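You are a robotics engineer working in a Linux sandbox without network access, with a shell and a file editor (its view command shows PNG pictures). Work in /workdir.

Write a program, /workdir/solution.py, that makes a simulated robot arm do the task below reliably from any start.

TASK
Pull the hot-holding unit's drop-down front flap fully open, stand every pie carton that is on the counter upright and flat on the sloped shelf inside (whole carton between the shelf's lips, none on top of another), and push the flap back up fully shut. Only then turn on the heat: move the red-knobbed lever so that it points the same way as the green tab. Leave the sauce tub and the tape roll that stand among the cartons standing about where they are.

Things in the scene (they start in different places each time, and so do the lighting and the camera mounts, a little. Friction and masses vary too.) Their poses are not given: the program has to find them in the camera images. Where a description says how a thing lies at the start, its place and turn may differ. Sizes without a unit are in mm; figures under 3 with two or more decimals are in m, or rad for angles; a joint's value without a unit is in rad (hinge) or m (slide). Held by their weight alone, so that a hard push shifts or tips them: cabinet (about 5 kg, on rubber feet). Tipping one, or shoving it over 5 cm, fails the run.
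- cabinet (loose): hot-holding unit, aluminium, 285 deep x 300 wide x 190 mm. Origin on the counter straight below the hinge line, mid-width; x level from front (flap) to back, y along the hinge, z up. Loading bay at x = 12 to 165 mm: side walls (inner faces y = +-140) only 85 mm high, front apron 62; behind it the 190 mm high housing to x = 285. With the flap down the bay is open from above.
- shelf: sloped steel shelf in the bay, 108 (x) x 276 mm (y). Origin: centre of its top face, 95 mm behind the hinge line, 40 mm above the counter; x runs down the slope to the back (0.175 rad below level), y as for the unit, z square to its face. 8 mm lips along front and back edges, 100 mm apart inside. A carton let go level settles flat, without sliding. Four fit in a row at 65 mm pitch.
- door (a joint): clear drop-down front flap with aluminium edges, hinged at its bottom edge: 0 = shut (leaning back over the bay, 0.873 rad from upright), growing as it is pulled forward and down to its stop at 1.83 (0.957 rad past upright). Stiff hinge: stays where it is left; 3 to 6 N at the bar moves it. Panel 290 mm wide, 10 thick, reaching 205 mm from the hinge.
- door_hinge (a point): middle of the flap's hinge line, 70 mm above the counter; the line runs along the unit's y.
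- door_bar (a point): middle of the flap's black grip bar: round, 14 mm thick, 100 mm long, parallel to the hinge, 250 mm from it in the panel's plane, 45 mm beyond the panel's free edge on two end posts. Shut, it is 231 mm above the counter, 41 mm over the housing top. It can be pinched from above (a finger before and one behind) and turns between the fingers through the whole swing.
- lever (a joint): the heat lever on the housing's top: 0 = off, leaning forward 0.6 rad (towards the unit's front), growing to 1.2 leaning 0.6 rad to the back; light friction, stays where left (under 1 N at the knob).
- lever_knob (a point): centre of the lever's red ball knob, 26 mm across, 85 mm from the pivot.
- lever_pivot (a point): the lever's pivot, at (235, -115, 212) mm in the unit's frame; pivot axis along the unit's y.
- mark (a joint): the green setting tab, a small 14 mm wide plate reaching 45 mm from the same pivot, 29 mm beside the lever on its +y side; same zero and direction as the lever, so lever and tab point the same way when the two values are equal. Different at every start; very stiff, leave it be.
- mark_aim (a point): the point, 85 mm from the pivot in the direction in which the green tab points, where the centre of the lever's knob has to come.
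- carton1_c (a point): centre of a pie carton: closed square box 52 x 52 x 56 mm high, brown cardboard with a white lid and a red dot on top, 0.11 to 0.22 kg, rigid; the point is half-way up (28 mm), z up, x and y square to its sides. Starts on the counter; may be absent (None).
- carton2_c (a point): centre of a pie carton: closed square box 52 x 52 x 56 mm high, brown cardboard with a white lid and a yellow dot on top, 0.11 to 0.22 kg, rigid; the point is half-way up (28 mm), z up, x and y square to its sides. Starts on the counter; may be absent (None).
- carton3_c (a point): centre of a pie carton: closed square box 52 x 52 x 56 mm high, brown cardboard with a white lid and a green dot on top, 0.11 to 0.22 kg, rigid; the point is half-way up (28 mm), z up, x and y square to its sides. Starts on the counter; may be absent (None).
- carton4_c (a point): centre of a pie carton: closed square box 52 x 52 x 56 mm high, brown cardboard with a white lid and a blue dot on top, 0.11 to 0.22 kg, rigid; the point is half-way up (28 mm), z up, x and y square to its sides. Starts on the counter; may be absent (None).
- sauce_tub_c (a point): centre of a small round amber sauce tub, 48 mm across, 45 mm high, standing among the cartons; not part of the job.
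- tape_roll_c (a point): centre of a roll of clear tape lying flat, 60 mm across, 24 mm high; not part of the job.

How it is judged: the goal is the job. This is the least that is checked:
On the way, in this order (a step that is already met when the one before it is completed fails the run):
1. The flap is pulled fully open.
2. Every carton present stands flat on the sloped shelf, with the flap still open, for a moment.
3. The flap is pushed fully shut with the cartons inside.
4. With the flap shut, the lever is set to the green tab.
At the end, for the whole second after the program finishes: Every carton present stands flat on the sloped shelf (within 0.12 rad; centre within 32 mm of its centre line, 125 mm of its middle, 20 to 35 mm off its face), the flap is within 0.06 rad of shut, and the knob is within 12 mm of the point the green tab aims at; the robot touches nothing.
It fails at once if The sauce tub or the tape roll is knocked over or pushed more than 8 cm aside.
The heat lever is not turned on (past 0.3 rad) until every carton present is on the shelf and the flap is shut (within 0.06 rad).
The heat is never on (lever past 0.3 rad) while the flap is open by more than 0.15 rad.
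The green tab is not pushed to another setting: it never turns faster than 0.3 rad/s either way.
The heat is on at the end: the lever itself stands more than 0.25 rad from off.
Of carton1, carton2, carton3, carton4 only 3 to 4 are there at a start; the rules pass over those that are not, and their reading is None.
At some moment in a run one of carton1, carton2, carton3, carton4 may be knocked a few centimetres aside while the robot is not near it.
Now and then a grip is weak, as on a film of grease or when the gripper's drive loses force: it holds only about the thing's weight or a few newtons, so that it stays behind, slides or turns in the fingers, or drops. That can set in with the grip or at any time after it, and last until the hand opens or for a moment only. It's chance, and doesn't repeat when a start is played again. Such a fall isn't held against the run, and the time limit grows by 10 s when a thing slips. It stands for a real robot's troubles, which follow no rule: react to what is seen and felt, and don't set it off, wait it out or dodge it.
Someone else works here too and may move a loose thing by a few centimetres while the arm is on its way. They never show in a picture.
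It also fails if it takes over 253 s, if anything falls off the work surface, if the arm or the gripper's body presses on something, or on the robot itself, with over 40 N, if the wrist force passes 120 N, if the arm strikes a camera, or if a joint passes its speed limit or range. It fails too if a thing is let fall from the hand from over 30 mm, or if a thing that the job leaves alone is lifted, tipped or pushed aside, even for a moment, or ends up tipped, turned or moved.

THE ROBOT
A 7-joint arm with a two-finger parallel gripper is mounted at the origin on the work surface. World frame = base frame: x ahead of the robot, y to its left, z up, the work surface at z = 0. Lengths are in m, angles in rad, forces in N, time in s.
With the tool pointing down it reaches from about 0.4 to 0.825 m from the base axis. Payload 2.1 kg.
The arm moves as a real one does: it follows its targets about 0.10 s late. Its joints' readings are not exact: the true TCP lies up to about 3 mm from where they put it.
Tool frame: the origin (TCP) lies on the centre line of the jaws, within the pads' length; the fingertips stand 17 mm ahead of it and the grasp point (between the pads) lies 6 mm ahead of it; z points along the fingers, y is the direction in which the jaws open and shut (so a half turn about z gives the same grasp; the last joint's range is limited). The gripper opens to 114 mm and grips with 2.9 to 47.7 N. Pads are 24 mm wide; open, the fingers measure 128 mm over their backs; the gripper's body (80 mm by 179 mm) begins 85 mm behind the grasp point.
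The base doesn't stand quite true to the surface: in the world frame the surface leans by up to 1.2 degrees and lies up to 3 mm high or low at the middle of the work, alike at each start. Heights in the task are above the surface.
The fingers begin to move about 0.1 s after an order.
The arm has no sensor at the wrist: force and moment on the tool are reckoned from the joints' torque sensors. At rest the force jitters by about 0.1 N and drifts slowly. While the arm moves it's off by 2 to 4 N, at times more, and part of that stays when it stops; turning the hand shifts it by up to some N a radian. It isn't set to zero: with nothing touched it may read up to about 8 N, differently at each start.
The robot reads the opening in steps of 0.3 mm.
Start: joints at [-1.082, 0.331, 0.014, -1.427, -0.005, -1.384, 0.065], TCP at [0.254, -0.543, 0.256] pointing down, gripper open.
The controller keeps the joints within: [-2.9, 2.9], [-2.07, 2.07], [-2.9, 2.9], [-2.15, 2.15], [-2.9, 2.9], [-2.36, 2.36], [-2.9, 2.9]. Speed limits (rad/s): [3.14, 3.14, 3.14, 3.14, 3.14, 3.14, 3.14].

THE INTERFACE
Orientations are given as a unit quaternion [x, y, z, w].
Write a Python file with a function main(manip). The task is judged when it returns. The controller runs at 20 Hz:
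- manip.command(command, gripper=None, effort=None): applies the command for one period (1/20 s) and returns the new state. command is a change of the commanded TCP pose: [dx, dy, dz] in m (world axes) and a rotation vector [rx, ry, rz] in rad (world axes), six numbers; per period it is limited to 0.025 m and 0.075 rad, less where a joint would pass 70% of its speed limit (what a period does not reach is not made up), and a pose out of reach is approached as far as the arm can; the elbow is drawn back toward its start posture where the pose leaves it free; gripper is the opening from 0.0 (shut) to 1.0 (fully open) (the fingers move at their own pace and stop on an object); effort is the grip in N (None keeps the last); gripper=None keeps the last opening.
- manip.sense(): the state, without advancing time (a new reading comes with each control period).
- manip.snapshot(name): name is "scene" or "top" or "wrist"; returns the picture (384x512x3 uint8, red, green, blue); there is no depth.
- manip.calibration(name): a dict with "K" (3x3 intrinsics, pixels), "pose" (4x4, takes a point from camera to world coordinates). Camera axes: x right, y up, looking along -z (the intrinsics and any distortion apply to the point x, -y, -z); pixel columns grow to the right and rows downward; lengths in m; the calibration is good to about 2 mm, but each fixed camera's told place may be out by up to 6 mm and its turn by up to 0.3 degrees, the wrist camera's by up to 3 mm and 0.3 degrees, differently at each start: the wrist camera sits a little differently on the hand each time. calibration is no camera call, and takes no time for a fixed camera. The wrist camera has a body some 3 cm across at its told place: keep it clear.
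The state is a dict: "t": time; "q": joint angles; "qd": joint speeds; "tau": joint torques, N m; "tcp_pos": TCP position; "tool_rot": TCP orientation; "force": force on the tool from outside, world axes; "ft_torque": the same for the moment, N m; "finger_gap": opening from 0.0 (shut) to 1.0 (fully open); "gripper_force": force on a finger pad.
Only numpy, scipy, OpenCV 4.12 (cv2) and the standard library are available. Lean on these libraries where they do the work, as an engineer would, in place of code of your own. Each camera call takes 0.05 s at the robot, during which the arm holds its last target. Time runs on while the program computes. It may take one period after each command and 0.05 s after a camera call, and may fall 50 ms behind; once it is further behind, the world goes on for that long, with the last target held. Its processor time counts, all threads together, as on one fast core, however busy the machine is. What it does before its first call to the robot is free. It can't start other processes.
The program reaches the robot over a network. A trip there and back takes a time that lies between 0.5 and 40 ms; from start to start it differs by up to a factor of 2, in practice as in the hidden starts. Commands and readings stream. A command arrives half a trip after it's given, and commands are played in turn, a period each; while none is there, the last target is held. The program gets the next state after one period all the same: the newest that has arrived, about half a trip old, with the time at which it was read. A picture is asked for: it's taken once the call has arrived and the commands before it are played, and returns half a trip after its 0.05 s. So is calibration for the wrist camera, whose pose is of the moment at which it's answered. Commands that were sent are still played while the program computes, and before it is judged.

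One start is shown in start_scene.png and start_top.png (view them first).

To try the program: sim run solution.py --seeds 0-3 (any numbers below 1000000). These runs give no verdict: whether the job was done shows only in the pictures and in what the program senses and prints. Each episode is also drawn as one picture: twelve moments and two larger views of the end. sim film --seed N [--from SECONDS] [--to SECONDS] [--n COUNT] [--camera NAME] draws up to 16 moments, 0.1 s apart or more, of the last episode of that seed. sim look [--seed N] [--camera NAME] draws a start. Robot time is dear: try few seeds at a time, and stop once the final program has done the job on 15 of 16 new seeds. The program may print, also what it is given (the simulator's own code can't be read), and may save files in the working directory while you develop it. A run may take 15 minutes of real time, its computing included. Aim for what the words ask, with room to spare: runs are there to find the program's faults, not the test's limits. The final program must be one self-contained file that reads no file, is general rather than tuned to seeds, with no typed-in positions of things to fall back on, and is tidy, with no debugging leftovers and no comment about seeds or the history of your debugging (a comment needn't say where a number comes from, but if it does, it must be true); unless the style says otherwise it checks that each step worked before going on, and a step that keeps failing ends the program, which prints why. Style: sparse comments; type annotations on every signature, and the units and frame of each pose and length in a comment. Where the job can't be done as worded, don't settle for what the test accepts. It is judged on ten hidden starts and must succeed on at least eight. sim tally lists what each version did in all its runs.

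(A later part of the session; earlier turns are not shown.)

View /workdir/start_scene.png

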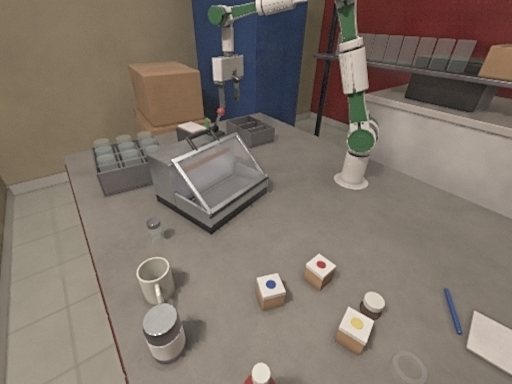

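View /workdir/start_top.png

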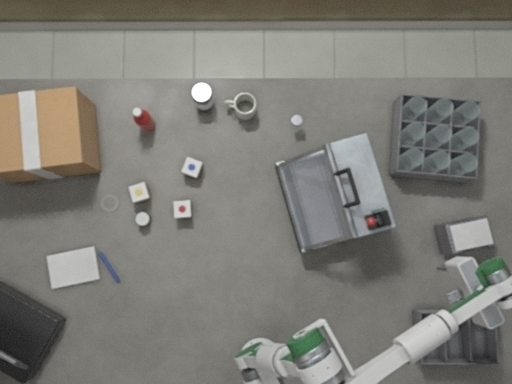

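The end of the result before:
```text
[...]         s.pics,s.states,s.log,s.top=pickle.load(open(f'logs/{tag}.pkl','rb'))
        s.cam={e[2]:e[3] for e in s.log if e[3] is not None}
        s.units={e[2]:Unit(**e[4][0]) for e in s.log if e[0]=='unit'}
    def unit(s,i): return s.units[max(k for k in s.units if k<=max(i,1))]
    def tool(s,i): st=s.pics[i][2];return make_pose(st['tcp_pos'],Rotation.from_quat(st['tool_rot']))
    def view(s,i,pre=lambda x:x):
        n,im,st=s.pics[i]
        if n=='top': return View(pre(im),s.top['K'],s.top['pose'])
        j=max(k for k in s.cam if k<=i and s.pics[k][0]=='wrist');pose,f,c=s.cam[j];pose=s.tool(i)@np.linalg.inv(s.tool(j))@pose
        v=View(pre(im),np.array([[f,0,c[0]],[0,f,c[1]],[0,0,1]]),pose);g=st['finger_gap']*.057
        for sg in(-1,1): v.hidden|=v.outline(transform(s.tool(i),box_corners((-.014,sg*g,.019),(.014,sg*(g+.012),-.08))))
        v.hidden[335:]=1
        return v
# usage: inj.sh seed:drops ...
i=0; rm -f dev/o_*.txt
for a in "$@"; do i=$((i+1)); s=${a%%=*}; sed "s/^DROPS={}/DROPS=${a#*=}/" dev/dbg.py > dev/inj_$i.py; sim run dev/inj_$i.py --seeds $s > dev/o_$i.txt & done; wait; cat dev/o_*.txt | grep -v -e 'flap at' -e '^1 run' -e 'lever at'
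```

```bash
cd /workdir/dev && sed -n 300,432p part1.py
```

```bash
cd /workdir/dev && cat ov.py show.py u.py t9.py t8.py t10.py; cd ..; sim tally | tail -40; grep -v drag dev/logs/3e5f15.txt | cut -c1-170 | head -150
```

```text
    def changed(self, change: Array) -> "Unit":
        return Unit(nudged(self.pose, change), self.flap + change[6], self.lever + change[7])


def bar_at(flap: float) -> Array:
    """Middle of the grip bar (m, unit frame)."""
    return HINGE + BAR_REACH * swung(FLAP_LEAN - flap)


def knob_at(lever: float) -> Array:
    """Centre of the knob (m, unit frame)."""
    return PIVOT + KNOB_REACH * swung(lever - LEVER_LEAN)


def rod_edges(start: Array, end: Array, radius: float, eye: Array, count: int) -> list[Edges]:
    side = normalised(np.cross(end - start, start - eye))
    return [Edges.line(start + radius * s, end + radius * s, -s, DARK, FLAP, count) for s in (side, -side)]


def flap_edges(flap: float, eye: Array) -> Edges:
    """The grip bar, its posts and the panel's sides as seen from `eye` (m, unit frame)."""
    out, face = swung(FLAP_LEAN - flap), swung(FLAP_LEAN - flap + np.pi / 2)
    face = 0.005 * face * np.sign(face @ (eye - HINGE))
    pieces = rod_edges(bar_at(flap) - 0.042 * Y, bar_at(flap) + 0.042 * Y, BAR_RADIUS, eye, 12)
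    for side in (-Y, Y):
        post, rim = HINGE + 0.050 * side, HINGE + 0.147 * side + face
        pieces += rod_edges(post + 0.212 * out, post + 0.242 * out, 0.0065, eye, 5)
        pieces.append(Edges.line(rim + 0.01 * out, rim + 0.205 * out, part=FLAP))
    return Edges.join(pieces)


def knob_edges(lever: float, eye: Array) -> Edges:
    return Edges.circle(knob_at(lever), normalised(eye - knob_at(lever)), KNOB_RADIUS, RED, LEVER)


def body_edges(flap: float, eye: Array) -> Edges:
    """The unit's fixed edges that can be seen from `eye` (m, unit frame)."""
    pieces = [Edges.line((x, -0.148, 0.190), (x, 0.148, 0.190), count=14) for x in (0.1665, 0.283)]
    for side in (-1, 1):
        pieces.append(Edges.line((0.165, side * 0.1475, 0.190), (0.285, side * 0.1475, 0.190)))
        for axis, along, half in ((X, Y, (0.035, 0.0225)), (Y, X, (0.0225, 0.035))):
            middle = np.array([0.235, -0.115, 0.201]) + side * half[0] * axis
            if side * axis @ (eye - middle) > 0:
                middle[2] = 0.190
            pieces.append(Edges.line(middle - half[1] * along, middle + half[1] * along, -side * axis, DARK, count=7))
    if flap > 1.2:
        pieces.append(Edges.line((0.0425, -0.13, 0.057), (0.0425, 0.13, 0.057), -X, DARK, count=16))
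        for side in (-1, 1):
            pieces += [Edges.line((0.012, side * y, 0.085), (0.165, side * y, 0.085), count=12) for y in (0.141, 0.149)]
            heater = np.array([0.164, 0.0, 0.1517])
            level, end = heater + side * 0.0118 * Z, heater + side * 0.1204 * Y
            pieces.append(Edges.line(level - 0.12 * Y, level + 0.12 * Y, -side * Z, RED, count=12))
            pieces.append(Edges.line(end - 0.01 * Z, end + 0.01 * Z, -side * Y, RED, count=6))
    edges = Edges.join(pieces)
    crossings = (SOLIDS[:, :, None] - edges.point) / (eye - edges.point + 1e-9)
    enter, leave = crossings.min(axis=1).max(axis=2), crossings.max(axis=1).min(axis=2)
    return edges.select(~((enter < leave) & (leave > 0)).any(axis=0))


def unit_edges(view: View, unit: Unit) -> Edges:
    eye = unit.from_world(view.eye)
    return Edges.join([body_edges(unit.flap, eye), flap_edges(unit.flap, eye), knob_edges(unit.lever, eye)])


def best_shift(view: View, unit: Unit, span: float, step: float, turns: Array, reach: float) -> tuple[float, Unit]:
    """Search shifts over the counter (m) and turns about the unit's middle; returns the best agreement and unit."""
    shifts = grid((-span, span), (-span, span), (0, 0), step=step) @ unit.pose[:3, :3].T
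    middle = np.array([0.16, 0.0, 0.0])
    best = (-1.0, unit)
    for turn in turns:
        rotation = Rotation.from_rotvec(turn * Z)
        pose = unit.pose @ make_pose(middle - rotation.apply(middle), rotation)
        scores = match(view, unit_edges(view, replace(unit, pose=pose)), pose, reach, shifts)
        if scores.max() > best[0]:
            best = (scores.max(), replace(unit, pose=shifted(pose, shifts[scores.argmax()])))
    return best


def with_joints_found(view: View, unit: Unit) -> Unit:
    """Search the flap's and the lever's whole range; one that is out of sight keeps its value."""
    eye, shifts = unit.from_world(view.eye), grid(*[(-0.003, 0.003)] * 3, step=0.003)
    for name, edges_at, limit in (("flap", flap_edges, FLAP_OPEN), ("lever", knob_edges, LEVER_RANGE)):
        values = np.linspace(0.0, limit, int(limit / 0.025))
        scores = []
        for value in values:
            edges = edges_at(value, eye)
            edges = edges.select(edges.tint.any(axis=1))
            shown = view.shows(edges.seen(view, unit.pose)[0]).mean()
            scores.append(shown * match(view, edges, unit.pose, 2.5, shifts).max())
        DEBUG('joint', None, name, values[np.argmax(scores)], max(scores), max(np.array(scores)[abs(values-values[np.argmax(scores)])>.2]))
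        if max(scores) > 0.4:
            unit = replace(unit, **{name: values[np.argmax(scores)]})
    return unit


def find_unit(view: View) -> Unit:
    """Locate the shut unit anywhere in the top picture by trying each red spot as its knob."""
    guesses, tried = [], []
    for spot in view.spots("red", (0.3, 0.17), 20):
        knob = view.on_plane(spot.mean(axis=0), knob_at(0.06))
        if np.ptp(spot, axis=0).max() > 20 or any(np.linalg.norm(knob - other) < 0.008 for other in tried):
            continue
        tried.append(knob)
        for yaw in np.arange(-np.pi, np.pi, 0.07):
            rotation = Rotation.from_rotvec(yaw * Z)
            unit = Unit(make_pose(knob - rotation.apply(knob_at(0.06)), rotation), 0.03, 0.06)
            guesses.append(best_shift(view, unit, 0.016, 0.004, np.zeros(1), 1.5))
    score, unit = max(guesses, key=lambda guess: guess[0], default=(0.0, None))
    if score < 0.45:
        raise Failure("the unit is not to be seen in the top picture")
    DEBUG('top', view, score, max([g[0] for g in guesses if np.linalg.norm(g[1].pose[:3,3]-unit.pose[:3,3])>.06]+[0]))
    return best_shift(view, unit, 0.012, 0.003, np.linspace(-0.09, 0.09, 7), 1.2)[1]


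def track_unit(view: View, unit: Unit, overview: bool, tilt: float) -> Optional[Unit]:
    """Refit the unit to a wrist picture; it may have been moved by some cm since it was last seen.

    `tilt` is the doubt in its tilt. In an overview its height and its joints are searched for as well.
    """
    spread = np.array([0.02, 0.02, 0.006, tilt, tilt, 0.1, 0.05, 0.1])

    def refined(start: Unit) -> tuple[float, float, Unit]:
        change, share = align(view, lambda c: unit_edges(view, start.changed(c)), start.pose, spread, (5, 3, 2))
        fit = start.changed(change)
        return match(view, unit_edges(view, fit), fit.pose, 1.5)[0], share, fit

    fits = []
    for start in (unit, best_shift(view, unit, 0.054, 0.006, np.linspace(-0.15, 0.15, 7), 4.0)[1]):
        for rise in (-0.012, -0.006, 0.0, 0.006, 0.012) if overview else (0.0,):
            lifted = replace(start, pose=shifted(start.pose, rise * Z))
            fits.append(best_shift(view, lifted, 0.008, 0.002, np.linspace(-0.025, 0.025, 3), 2.0))
    fits = [refined(start) for _, start in sorted(fits, key=lambda fit: -fit[0])[:4]]
    _, share, fit = max(fits, key=lambda fit: fit[0])
```

```text
from rp import *
ims=[]
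for a in sys.argv[1:]:
    t,i=a.split(':');i=int(i);R=Run(t);v=R.view(i)
    nm=[e[4][0] for e in R.log if e[0]=="grasp" and e[2]<=i+1][-1];es=[e for e in R.log if e[0]=="carton" and e[2]==i and e[4][0]==nm]
    c=np.array([290,235]) if not es else v.project(max(es,key=lambda e:e[4][2]*e[4][3]*e[4][4])[4][1][:3,3]).astype(int);c=np.clip(c,80,[430,300])-80
    im=cv2.resize(R.pics[i][1][c[1]:c[1]+160,c[0]:c[0]+160],None,fx=3,fy=3,interpolation=cv2.INTER_CUBIC)
    for e in [max(es,key=lambda e:e[4][2]*e[4][3]*e[4][4])]:
        n,p=e[4][:2];E=carton_edges(v,p,n);f=pull_to_edges(v,E,p,1.75)[0];px=E.seen(v,p)[0]
        for q,ok,sh in zip(px,f,v.shows(px)): cv2.circle(im,tuple(np.round((q-c)*3+1).astype(int)),2,(0,0,255) if not sh else (0,255,255) if ok else (255,0,255),-1)
    cv2.putText(im,a,(5,20),0,.6,(255,255,0),2);ims.append(im)
while len(ims)%3: ims.append(ims[0]*0)
save('a.png',np.vstack([np.hstack(ims[r:r+3]) for r in range(0,len(ims),3)]))
import sys
from u import *
P=pickle.load(open(f'logs/{sys.argv[1]}.pkl','rb'))[0]
ims=[P[int(i)][1].copy() for i in sys.argv[3:]];n=int(sys.argv[2])
for im,i in zip(ims,sys.argv[3:]): cv2.putText(im,i,(5,20),0,.6,(255,255,0),2)
while len(ims)%n: ims.append(ims[0]*0)
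save('a.png',np.vstack([np.hstack(ims[r:r+n]) for r in range(0,len(ims),n)]),2 if len(ims)<=2 else 1)
import numpy as np, cv2, pickle
from scipy.spatial.transform import Rotation as Rot
np.set_printoptions(precision=4,suppress=True,linewidth=160)
def back(c,uv,z):
    K,T=c['K'],c['pose']
    d=T[:3,:3]@np.array([(uv[0]-K[0,2])/K[0,0],-(uv[1]-K[1,2])/K[1,1],-1])
    return T[:3,3]+d*(z-T[2,3])/d[2]
def proj(c,P):
    K,T=c['K'],c['pose']
    q=(np.asarray(P)-T[:3,3])@T[:3,:3]
    return np.stack([K[0,2]+K[0,0]*q[...,0]/-q[...,2],K[1,2]-K[1,1]*q[...,1]/-q[...,2]],-1)
def save(n,im,s=1):
    cv2.imwrite(n,cv2.resize(im[...,::-1],None,fx=s,fy=s,interpolation=cv2.INTER_CUBIC))
from rp import *
R=Run('973513');v=R.view(39);u=R.unit(39)
t=R.view(0);u0=find_unit(t);tall=tall_clutter(t,u0,spot_cartons(t,u0).values())
p=find_standing(v,'yellow',u);low=low_clutter(v.without([carton_corners(p,.003)]),u,p[:3,3])
builtins.DEBUG=lambda k,v,*a: print(a[0],np.round(a[1:],3)) if k=='opt' else None
t0=time.time();plan_grasp(p,np.r_[tall,low,unit_tops(u)],2.0);print(time.time()-t0, np.sort(np.linalg.norm(tall[:,:2]-p[:2,3],axis=1))[:3])
builtins.DEBUG=lambda k,v,*a:None
# reach model vs. real joints
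for tag in ('199f29','973513'):
  for s in Run(tag).states[::260]:
    T=make_pose(s['tcp_pos'],Rotation.from_quat(s['tool_rot']));w=T[:3,3]-.323*T[:3,2]-SHOULDER;sp=np.linalg.norm(w)
    dip=np.arccos((sp**2+FOREARM**2-UPPER_ARM**2)/(2*sp*FOREARM));f=Rotation.from_rotvec(dip*normalised(np.cross(Z,w))).apply(w/sp)
    print(round(sp,3),np.round([np.arccos(f@T[:3,2]),np.arccos(-T[:3,1]@normalised(np.cross(f,T[:3,2])))],2),s['q'][[2,3,5,6]].round(2),end=' | ')
print()
R=Run('5b751d')
for i in (11,13,14,15,16,17,19,20,21,22,24,25,26,27):
    u=R.unit(i);v=R.view(i);p=find_fallen(v,'yellow',u)
    if p is not None: c=colour_agreement(v,p);p=np.linalg.inv(u.shelf)@p;print(i,p[:3,3]*1e3,p[:3,2],c)
    else: print(i,None)
from rp import *
for t,ii,n in (('973513',(18,20,21),'blue'),('a7a924',(10,12,13,14),'green')):
    R=Run(t)
    for i in ii:
        u=R.unit(i);v=R.view(i);t0=time.time()
        o=find_standing(v,'red',u)
        if t=='973513': o=o if o is not None else prev;prev=o;v=v.without([carton_corners(o,.003)])
        p=find_fallen(v,n,u)
        if p is not None: p=np.linalg.inv(u.shelf)@p;print(t,i,p[:3,3]*1e3,p[:3,2],time.time()-t0)
        else: print(t,i,None)
from rp import *
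R=Run('5b751d');u=R.unit(15);P=find_fallen(R.view(25),'yellow',u);ims=[]
last=[];builtins.DEBUG=lambda k,v,*a: last.append(a) if k=='carton' else None
for i in (11,14,17,20,22,26):
    v=R.view(i);last.clear();fit_carton(v,'yellow',[P],.003,1);p=last[-1][1];print(i,np.round(last[-1][2:],2),(np.linalg.inv(u.shelf)@p)[:3,2:].T);last.clear()
    c=v.project(p[:3,3]).astype(int);c=np.clip(c,80,[430,300])-80
    im=cv2.resize(R.pics[i][1][c[1]:c[1]+160,c[0]:c[0]+160],None,fx=3,fy=3,interpolation=cv2.INTER_CUBIC)
    E=carton_edges(v,p,'yellow');f=pull_to_edges(v,E,p,1.75)[0];px=E.seen(v,p)[0]
    for q,ok,sh in zip(px,f,v.shows(px)): cv2.circle(im,tuple(np.round((q-c)*3+1).astype(int)),2,(0,0,255) if not sh else (0,255,255) if ok else (255,0,255),-1)
    ims.append(im)
    find_fallen(v,'yellow',u)
    for l in last: print('     ',np.round(l[2:],2),(np.linalg.inv(u.shelf)@l[1])[:3,2].round(2),[len(s) for s in v.spots('brown',(.25,.38),300)] if l is last[0] else '')
save('a.png',np.vstack([np.hstack(ims[r:r+3]) for r in range(0,len(ims),3)]))
versions 1-6: 12 runs
version 7, dev/inj_d.py: 1 runs, on seeds 8; peak wrist force 21 N, highest fall 0 mm, largest shift of a thing to be left alone 0 mm
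version 8, dev/inj_c.py: 1 runs, on seeds 5; peak wrist force 21 N, highest fall 145 mm, largest shift of a thing to be left alone 0 mm
version 9, dev/inj_b.py: 1 runs, on seeds 1; peak wrist force 20 N, highest fall 97 mm, largest shift of a thing to be left alone 0 mm
version 10, dev/inj_a.py: 1 runs, on seeds 0; peak wrist force 18 N, highest fall 62 mm, largest shift of a thing to be left alone 0 mm
version 11, dev/inj_4.py: 1 runs, on seeds 8; peak wrist force 23 N, highest fall 20 mm, largest shift of a thing to be left alone 0 mm
version 12, dev/inj_3.py: 1 runs, on seeds 11; peak wrist force 20 N, highest fall 161 mm, largest shift of a thing to be left alone 0 mm
version 13, dev/inj_2.py: 1 runs, on seeds 1; peak wrist force 21 N, highest fall 94 mm, largest shift of a thing to be left alone 0 mm
version 14, dev/inj_1.py: 1 runs, on seeds 10; peak wrist force 26 N, highest fall 60 mm, largest shift of a thing to be left alone 0 mm
version 15, dev/inj_1.py: 1 runs, on seeds 12; peak wrist force 18 N, highest fall 1 mm, largest shift of a thing to be left alone 0 mm
version 16, dev/inj_4.py: 1 runs, on seeds 8; peak wrist force 23 N, highest fall 20 mm, largest shift of a thing to be left alone 0 mm
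version 17, dev/inj_2.py: 1 runs, on seeds 13; peak wrist force 21 N, highest fall 0 mm, largest shift of a thing to be left alone 0 mm
version 18, dev/inj_3.py: 1 runs, on seeds 14; peak wrist force 18 N, highest fall 175 mm, largest shift of a thing to be left alone 0 mm
The program as it stands hasn't run.
   0.0 #0 top 0.800 0.345
   0.0 #0 spot red 0.863
   0.0 #0 spot yellow 0.830
   0.0 #0 spot green 0.877
   0.0 #0 spot blue 0.855
   4.0 #0 trim [ 1.978  1.555 -2.2  ] [-0.    -0.     0.002]
   4.4 #1 unit [552.116 -36.587   4.428   0.001   0.012  -1.302   0.059   0.136] [(0.73, 0.9), (0.73, 0.9), (0.73, 0.9), (0.73, 0.9), 0.91]
   4.4 >>> flap at 0.059 rad
  18.5 #2 unit [552.609 -36.74    4.338   0.      0.013  -1.299   1.847   0.152] [(0.77, 0.98), (0.77, 0.98), (0.77, 0.98), (0.77, 0.98), 0.98]
  18.5 >>> flap at 1.847 rad
  18.5 #3 spot red 0.872
  18.5 #3 spot yellow 0.830
  18.5 #3 spot green 0.838
  18.5 #3 spot blue 0.834
  21.8 #4 carton red [566.946 385.911  23.052] [0.007 0.011 1.   ] 1.000 0.785 1.000
  21.8 #4 carton yellow [479.524 410.963  25.81 ] [0.006 0.02  1.   ] 1.000 0.898 1.000
  21.8 #4 carton blue [597.878 249.731  22.214] [0.008 0.01  1.   ] 0.972 0.677 1.000
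  21.8 #4 carton green [489.792 280.016  22.382] [-0.003  0.016  1.   ] 0.985 0.690 1.000
  21.8 #4 grasp green Grasp(target=array([0.49 , 0.28 , 0.04 , 1.367, 0.   , 0.   ]), gap=np.float64(0.078), merit=np.float64(0.980985679762896))
  23.7 #5 carton green [489.5   280.559  25.032] [0.009 0.027 1.   ] 0.986 0.628 1.000
  26.1 #6 carton green [489.489 280.807  25.588] [0.008 0.027 1.   ] 0.986 0.558 1.000
  27.6 #7 carton green [489.345 280.947  43.672] [0.007 0.026 1.   ] 0.959 0.594 1.000
  27.6 #7 held (array([ 0.53 , -0.098, 17.313]), array([ 0.027,  0.001, -1.   ])) 0.052 29.991
  27.6 #7 slot -0.100 0.014
  31.6 #8 carton green [ 481.832 -152.113  163.068] [-0.     0.004  1.   ] 0.890 0.642 1.000
  31.6 #8 held (array([ 0.501,  0.032, 17.295]), array([ 0.031, -0.   , -1.   ])) 0.052 29.991
  31.6 #9 unit [552.076 -36.972   3.966   0.      0.013  -1.298   1.852   0.152] [(0.86, 0.98), (0.86, 0.98), 0.98]
  31.6 #9 slot -0.100 0.014
  35.0 #9 seat True [ 0.212 -0.084 -1.014]
  38.6 #10 unit [551.789 -37.045   3.625   0.      0.013  -1.299   1.874   0.152] [(0.68, 0.99), (0.68, 0.99), 0.99]
  38.6 #10 carton green [ 482.832 -160.605   72.243] [ 0.046 -0.143  0.989] 0.649 0.442 0.917
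  38.6 #10 carton green [ 482.854 -160.427   72.56 ] [ 0.049 -0.143  0.988] 0.662 0.442 0.917
  38.6 #10 carton green [ 482.832 -160.605   72.243] [ 0.046 -0.143  0.989] 0.649 0.442 0.917
  38.6 #10 carton green [ 482.854 -160.427   72.56 ] [ 0.049 -0.143  0.988] 0.662 0.442 0.917
  38.6 #10 carton green [ 483.261 -159.849   75.294] [ 0.048 -0.122  0.991] 0.671 0.435 0.988
  38.6 #10 carton green [ 478.894 -159.938   82.644] [ 0.098 -0.165  0.981] 0.382 0.223 0.810
  38.6 #10 carton green [ 465.416 -135.732   84.886] [-0.102  0.272  0.957] 0.388 0.215 0.929
  38.6 #10 carton green [ 465.564 -135.882   77.315] [-0.053  0.236  0.97 ] 0.439 0.272 0.929
  38.6 #10 carton green [ 470.822 -153.957   81.567] [ 0.007 -0.018  1.   ] 0.284 0.122 0.821
  38.6 #10 carton green [ 465.478 -134.383   88.724] [-0.084  0.267  0.96 ] 0.348 0.202 0.929
  38.6 #10 carton green [ 473.322 -146.131  104.342] [0.046 0.016 0.999] 0.318 0.139 0.786
  38.6 #10 carton green [ 474.924 -154.896   89.555] [0.035 0.027 0.999] 0.288 0.145 0.929
  38.6 #10 carton green [ 471.797 -151.024   89.946] [0.003 0.002 1.   ] 0.254 0.125 0.821
  38.6 >>> on the shelf: nothing
  38.6 #11 spot red 0.871
  38.6 #11 spot yellow 0.855
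  38.6 #11 spot green 0.550
  38.6 #11 spot blue 0.707
  41.1 #12 carton green [ 482.858 -159.727   74.852] [ 0.046 -0.133  0.99 ] 1.000 0.609 0.929
  41.1 #12 grasp green Grasp(target=array([ 0.483, -0.16 ,  0.093,  1.848,  0.   ,  0.   ]), gap=np.float64(0.071), merit=np.float64(0.3279828770616151))
  42.7 #13 carton green [ 483.241 -159.323   73.173] [ 0.044 -0.13   0.991] 0.959 0.652 1.000
  44.3 >>> a finger met something on the way down
  46.5 #14 unit [551.777 -37.025   3.594   0.      0.013  -1.299   1.876   0.152] [(0.68, 1.0), (0.68, 1.0), 1.0]
  46.5 #14 carton green [ 482.944 -159.976   73.831] [ 0.047 -0.144  0.988] 0.689 0.440 0.952
  46.5 #14 carton green [ 482.954 -159.906   74.122] [ 0.046 -0.143  0.989] 0.703 0.439 0.964
  46.5 #14 carton green [ 482.944 -159.976   73.831] [ 0.047 -0.144  0.988] 0.689 0.440 0.952
  46.5 #14 carton green [ 482.954 -159.906   74.122] [ 0.046 -0.143  0.989] 0.703 0.439 0.964
  46.5 #14 carton green [ 482.97  -159.877   74.318] [ 0.047 -0.141  0.989] 0.703 0.439 0.964
  46.5 #14 carton green [ 477.908 -163.338   77.73 ] [ 0.101 -0.168  0.981] 0.406 0.216 0.762
  46.5 #14 carton green [ 465.086 -135.435   84.619] [-0.094  0.267  0.959] 0.373 0.214 0.929
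  46.5 #14 carton green [ 465.331 -133.126   90.742] [-0.074  0.26   0.963] 0.303 0.175 0.929
  46.5 #14 carton green [ 473.122 -146.94   101.571] [0.037 0.006 0.999] 0.318 0.141 0.821
  46.5 #14 carton green [ 471.916 -153.879   84.353] [0.017 0.039 0.999] 0.318 0.123 0.786
  46.5 #14 carton green [ 473.349 -155.254   82.366] [0.015 0.045 0.999] 0.273 0.118 0.786
  46.5 #14 carton green [ 460.897 -133.029   83.116] [-0.086  0.241  0.967] 0.273 0.143 0.929
  46.5 #14 carton green [ 465.691 -135.498   77.931] [-0.05   0.229  0.972] 0.439 0.273 0.929
  46.5 >>> on the shelf: nothing
  46.5 #15 spot red 0.870
  46.5 #15 spot yellow 0.857
  46.5 #15 spot green 0.550
  46.5 #15 spot blue 0.721
  48.9 #16 carton green [ 483.035 -160.178   73.497] [ 0.047 -0.133  0.99 ] 1.000 0.617 0.917
  48.9 #16 grasp green Grasp(target=array([ 0.483, -0.16 ,  0.091,  1.85 ,  0.   ,  0.   ]), gap=np.float64(0.071), merit=np.float64(0.3077590667957325))
  50.6 #17 carton green [ 483.126 -159.387   73.135] [ 0.048 -0.133  0.99 ] 0.973 0.647 1.000
  52.1 >>> a finger met something on the way down
  54.3 #18 unit [551.78  -37.074   3.586   0.      0.013  -1.299   1.878   0.152] [(0.68, 0.99), (0.68, 0.99), 0.99]
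  54.3 #18 carton green [ 482.997 -159.913   74.073] [ 0.049 -0.146  0.988] 0.676 0.436 0.952
  54.3 #18 carton green [ 483.006 -159.906   74.15 ] [ 0.049 -0.145  0.988] 0.676 0.435 0.952
  54.3 #18 carton green [ 482.997 -159.913   74.073] [ 0.049 -0.146  0.988] 0.676 0.436 0.952
  54.3 #18 carton green [ 483.006 -159.906   74.15 ] [ 0.049 -0.145  0.988] 0.676 0.435 0.952
  54.3 #18 carton green [ 483.054 -159.904   74.369] [ 0.05  -0.144  0.988] 0.676 0.434 0.940
  54.3 #18 carton green [ 478.966 -160.458   82.007] [ 0.082 -0.209  0.974] 0.457 0.234 0.810
  54.3 #18 carton green [ 465.296 -135.33    85.305] [-0.094  0.267  0.959] 0.328 0.210 0.929
  54.3 #18 carton green [ 466.428 -133.959   90.582] [-0.087  0.262  0.961] 0.318 0.199 0.929
  54.3 #18 carton green [ 474.178 -147.005   99.442] [ 0.017 -0.004  1.   ] 0.258 0.126 0.786
  54.3 #18 carton green [ 474.742 -154.574   88.44 ] [0.03  0.028 0.999] 0.303 0.136 0.929
  54.3 #18 carton green [ 471.863 -150.508   81.932] [ 0.015 -0.039  0.999] 0.299 0.110 0.601
  54.3 #18 carton green [ 466.347 -135.377   79.92 ] [-0.053  0.233  0.971] 0.439 0.269 0.929
  54.3 #18 carton green [ 462.217 -131.133   89.265] [-0.077  0.235  0.969] 0.212 0.134 0.929
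  54.3 >>> on the shelf: nothing
  54.3 #19 spot red 0.871
  54.3 #19 spot yellow 0.856
  54.3 #19 spot green 0.550
  54.3 #19 spot blue 0.717
  56.8 #20 carton green [ 482.946 -160.041   73.931] [ 0.048 -0.133  0.99 ] 0.985 0.615 0.917
  56.8 #20 grasp green Grasp(target=array([ 0.483, -0.16 ,  0.092,  1.848,  0.   ,  0.   ]), gap=np.float64(0.071), merit=np.float64(0.3200480531407542))
  58.5 #21 carton green [ 483.194 -159.434   73.086] [ 0.046 -0.132  0.99 ] 0.959 0.647 1.000
  60.1 >>> a finger met something on the way down
  62.2 #22 unit [551.776 -37.012   3.522   0.      0.013  -1.299   1.873   0.152] [(0.68, 0.99), (0.68, 0.99), 0.99]
  62.2 #22 carton green [ 482.999 -159.798   74.343] [ 0.053 -0.146  0.988] 0.676 0.437 0.940
  62.2 #22 carton green [ 483.038 -159.657   74.794] [ 0.052 -0.145  0.988] 0.676 0.437 0.964
  62.2 #22 carton green [ 482.999 -159.798   74.343] [ 0.053 -0.146  0.988] 0.676 0.437 0.940
  62.2 #22 carton green [ 483.038 -159.657   74.794] [ 0.052 -0.145  0.988] 0.676 0.437 0.964
  62.2 #22 carton green [ 483.041 -159.652   74.995] [ 0.054 -0.141  0.988] 0.676 0.436 0.964
  62.2 #22 carton green [ 478.801 -161.438   85.28 ] [ 0.079 -0.177  0.981] 0.400 0.185 0.762
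  62.2 #22 carton green [ 464.261 -133.378   87.297] [-0.067  0.251  0.966] 0.348 0.177 0.929
  62.2 #22 carton green [ 473.179 -147.96   100.067] [0.042 0.016 0.999] 0.348 0.141 0.821
  62.2 #22 carton green [ 474.785 -155.109   87.261] [0.005 0.049 0.999] 0.303 0.134 0.929
  62.2 #22 carton green [ 471.99  -151.749   81.26 ] [ 0.018 -0.013  1.   ] 0.284 0.114 0.750
  62.2 #22 carton green [ 462.909 -131.779   85.804] [-0.086  0.235  0.968] 0.288 0.138 0.929
  62.2 #22 carton green [ 465.783 -135.504   78.503] [-0.047  0.23   0.972] 0.439 0.271 0.929
  62.2 #22 carton green [ 472.853 -146.471  102.021] [ 0.005 -0.046  0.999] 0.294 0.115 0.589
  62.2 >>> on the shelf: nothing
  62.2 #23 spot red 0.873
  62.2 #23 spot yellow 0.857
  62.2 #23 spot green 0.550
  62.2 #23 spot blue 0.708
  64.7 #24 carton green [ 482.935 -160.06    73.913] [ 0.046 -0.131  0.99 ] 1.000 0.616 0.917
  64.7 #24 grasp green Grasp(target=array([ 0.483, -0.16 ,  0.092,  1.849,  0.   ,  0.   ]), gap=np.float64(0.071), merit=np.float64(0.3154612302767065))
  66.4 #25 carton green [ 483.174 -159.38    73.145] [ 0.047 -0.133  0.99 ] 0.973 0.650 1.000
  68.1 >>> a finger met something on the way down
  70.2 #26 unit [551.779 -37.026   3.594   0.      0.013  -1.299   1.874   0.152] [(0.68, 1.0), (0.68, 1.0), 1.0]
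  70.2 #26 carton green [ 483.074 -160.085   73.809] [ 0.051 -0.141  0.989] 0.649 0.438 0.929
  70.2 #26 carton green [ 483.109 -159.909   74.552] [ 0.05  -0.137  0.989] 0.671 0.439 0.952
  70.2 #26 carton green [ 483.074 -160.085   73.809] [ 0.051 -0.141  0.989] 0.649 0.438 0.929
  70.2 #26 carton green [ 483.109 -159.909   74.552] [ 0.05  -0.137  0.989] 0.671 0.439 0.952
  70.2 #26 carton green [ 483.102 -159.891   74.624] [ 0.05  -0.137  0.989] 0.658 0.439 0.940
  70.2 #26 carton green [ 477.729 -160.667   81.708] [ 0.074 -0.147  0.986] 0.397 0.221 0.798
  70.2 #26 carton green [ 464.599 -135.758   83.746] [-0.094  0.271  0.958] 0.373 0.211 0.929
  70.2 #26 carton green [ 473.505 -147.606  100.452] [0.023 0.009 1.   ] 0.318 0.141 0.821
  70.2 #26 carton green [ 472.165 -151.933   85.887] [0.034 0.018 0.999] 0.288 0.125 0.750
  70.2 #26 carton green [ 474.319 -154.345   85.675] [0.027 0.008 1.   ] 0.258 0.134 0.929
  70.2 #26 carton green [ 463.233 -132.264   89.231] [-0.082  0.236  0.968] 0.273 0.140 0.964
  70.2 #26 carton green [ 465.83  -135.593   78.127] [-0.053  0.231  0.972] 0.439 0.272 0.929
  70.2 #26 carton green [ 473.    -144.924  104.298] [ 0.027 -0.06   0.998] 0.294 0.124 0.577
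  70.2 >>> on the shelf: nothing
  70.2 #27 spot red 0.871
  70.2 #27 spot yellow 0.857
  70.2 #27 spot green 0.550
  70.2 #27 spot blue 0.717
  72.7 #28 carton green [ 482.909 -160.086   73.682] [ 0.05 -0.13  0.99] 1.000 0.616 0.917
  72.7 #28 grasp green Grasp(target=array([ 0.483, -0.16 ,  0.092,  1.848,  0.   ,  0.   ]), gap=np.float64(0.071), merit=np.float64(0.31786916985813896))
  74.4 #29 carton green [ 483.178 -159.408   73.108] [ 0.047 -0.134  0.99 ] 0.973 0.648 1.000
  76.1 >>> a finger met something on the way down
  78.3 #30 unit [551.793 -36.978   3.601   0.      0.013  -1.299   1.873   0.152] [(0.68, 1.0), (0.68, 1.0), 1.0]
  78.3 #30 carton green [ 483.042 -159.834   74.524] [ 0.05  -0.145  0.988] 0.676 0.438 0.940
  78.3 #30 carton green [ 483.095 -159.798   74.693] [ 0.051 -0.144  0.988] 0.662 0.438 0.940
  78.3 #30 carton green [ 483.042 -159.834   74.524] [ 0.05  -0.145  0.988] 0.676 0.438 0.940
  78.3 #30 carton green [ 483.095 -159.798   74.693] [ 0.051 -0.144  0.988] 0.662 0.438 0.940
  78.3 #30 carton green [ 483.121 -159.794   74.797] [ 0.051 -0.141  0.989] 0.662 0.437 0.940
```

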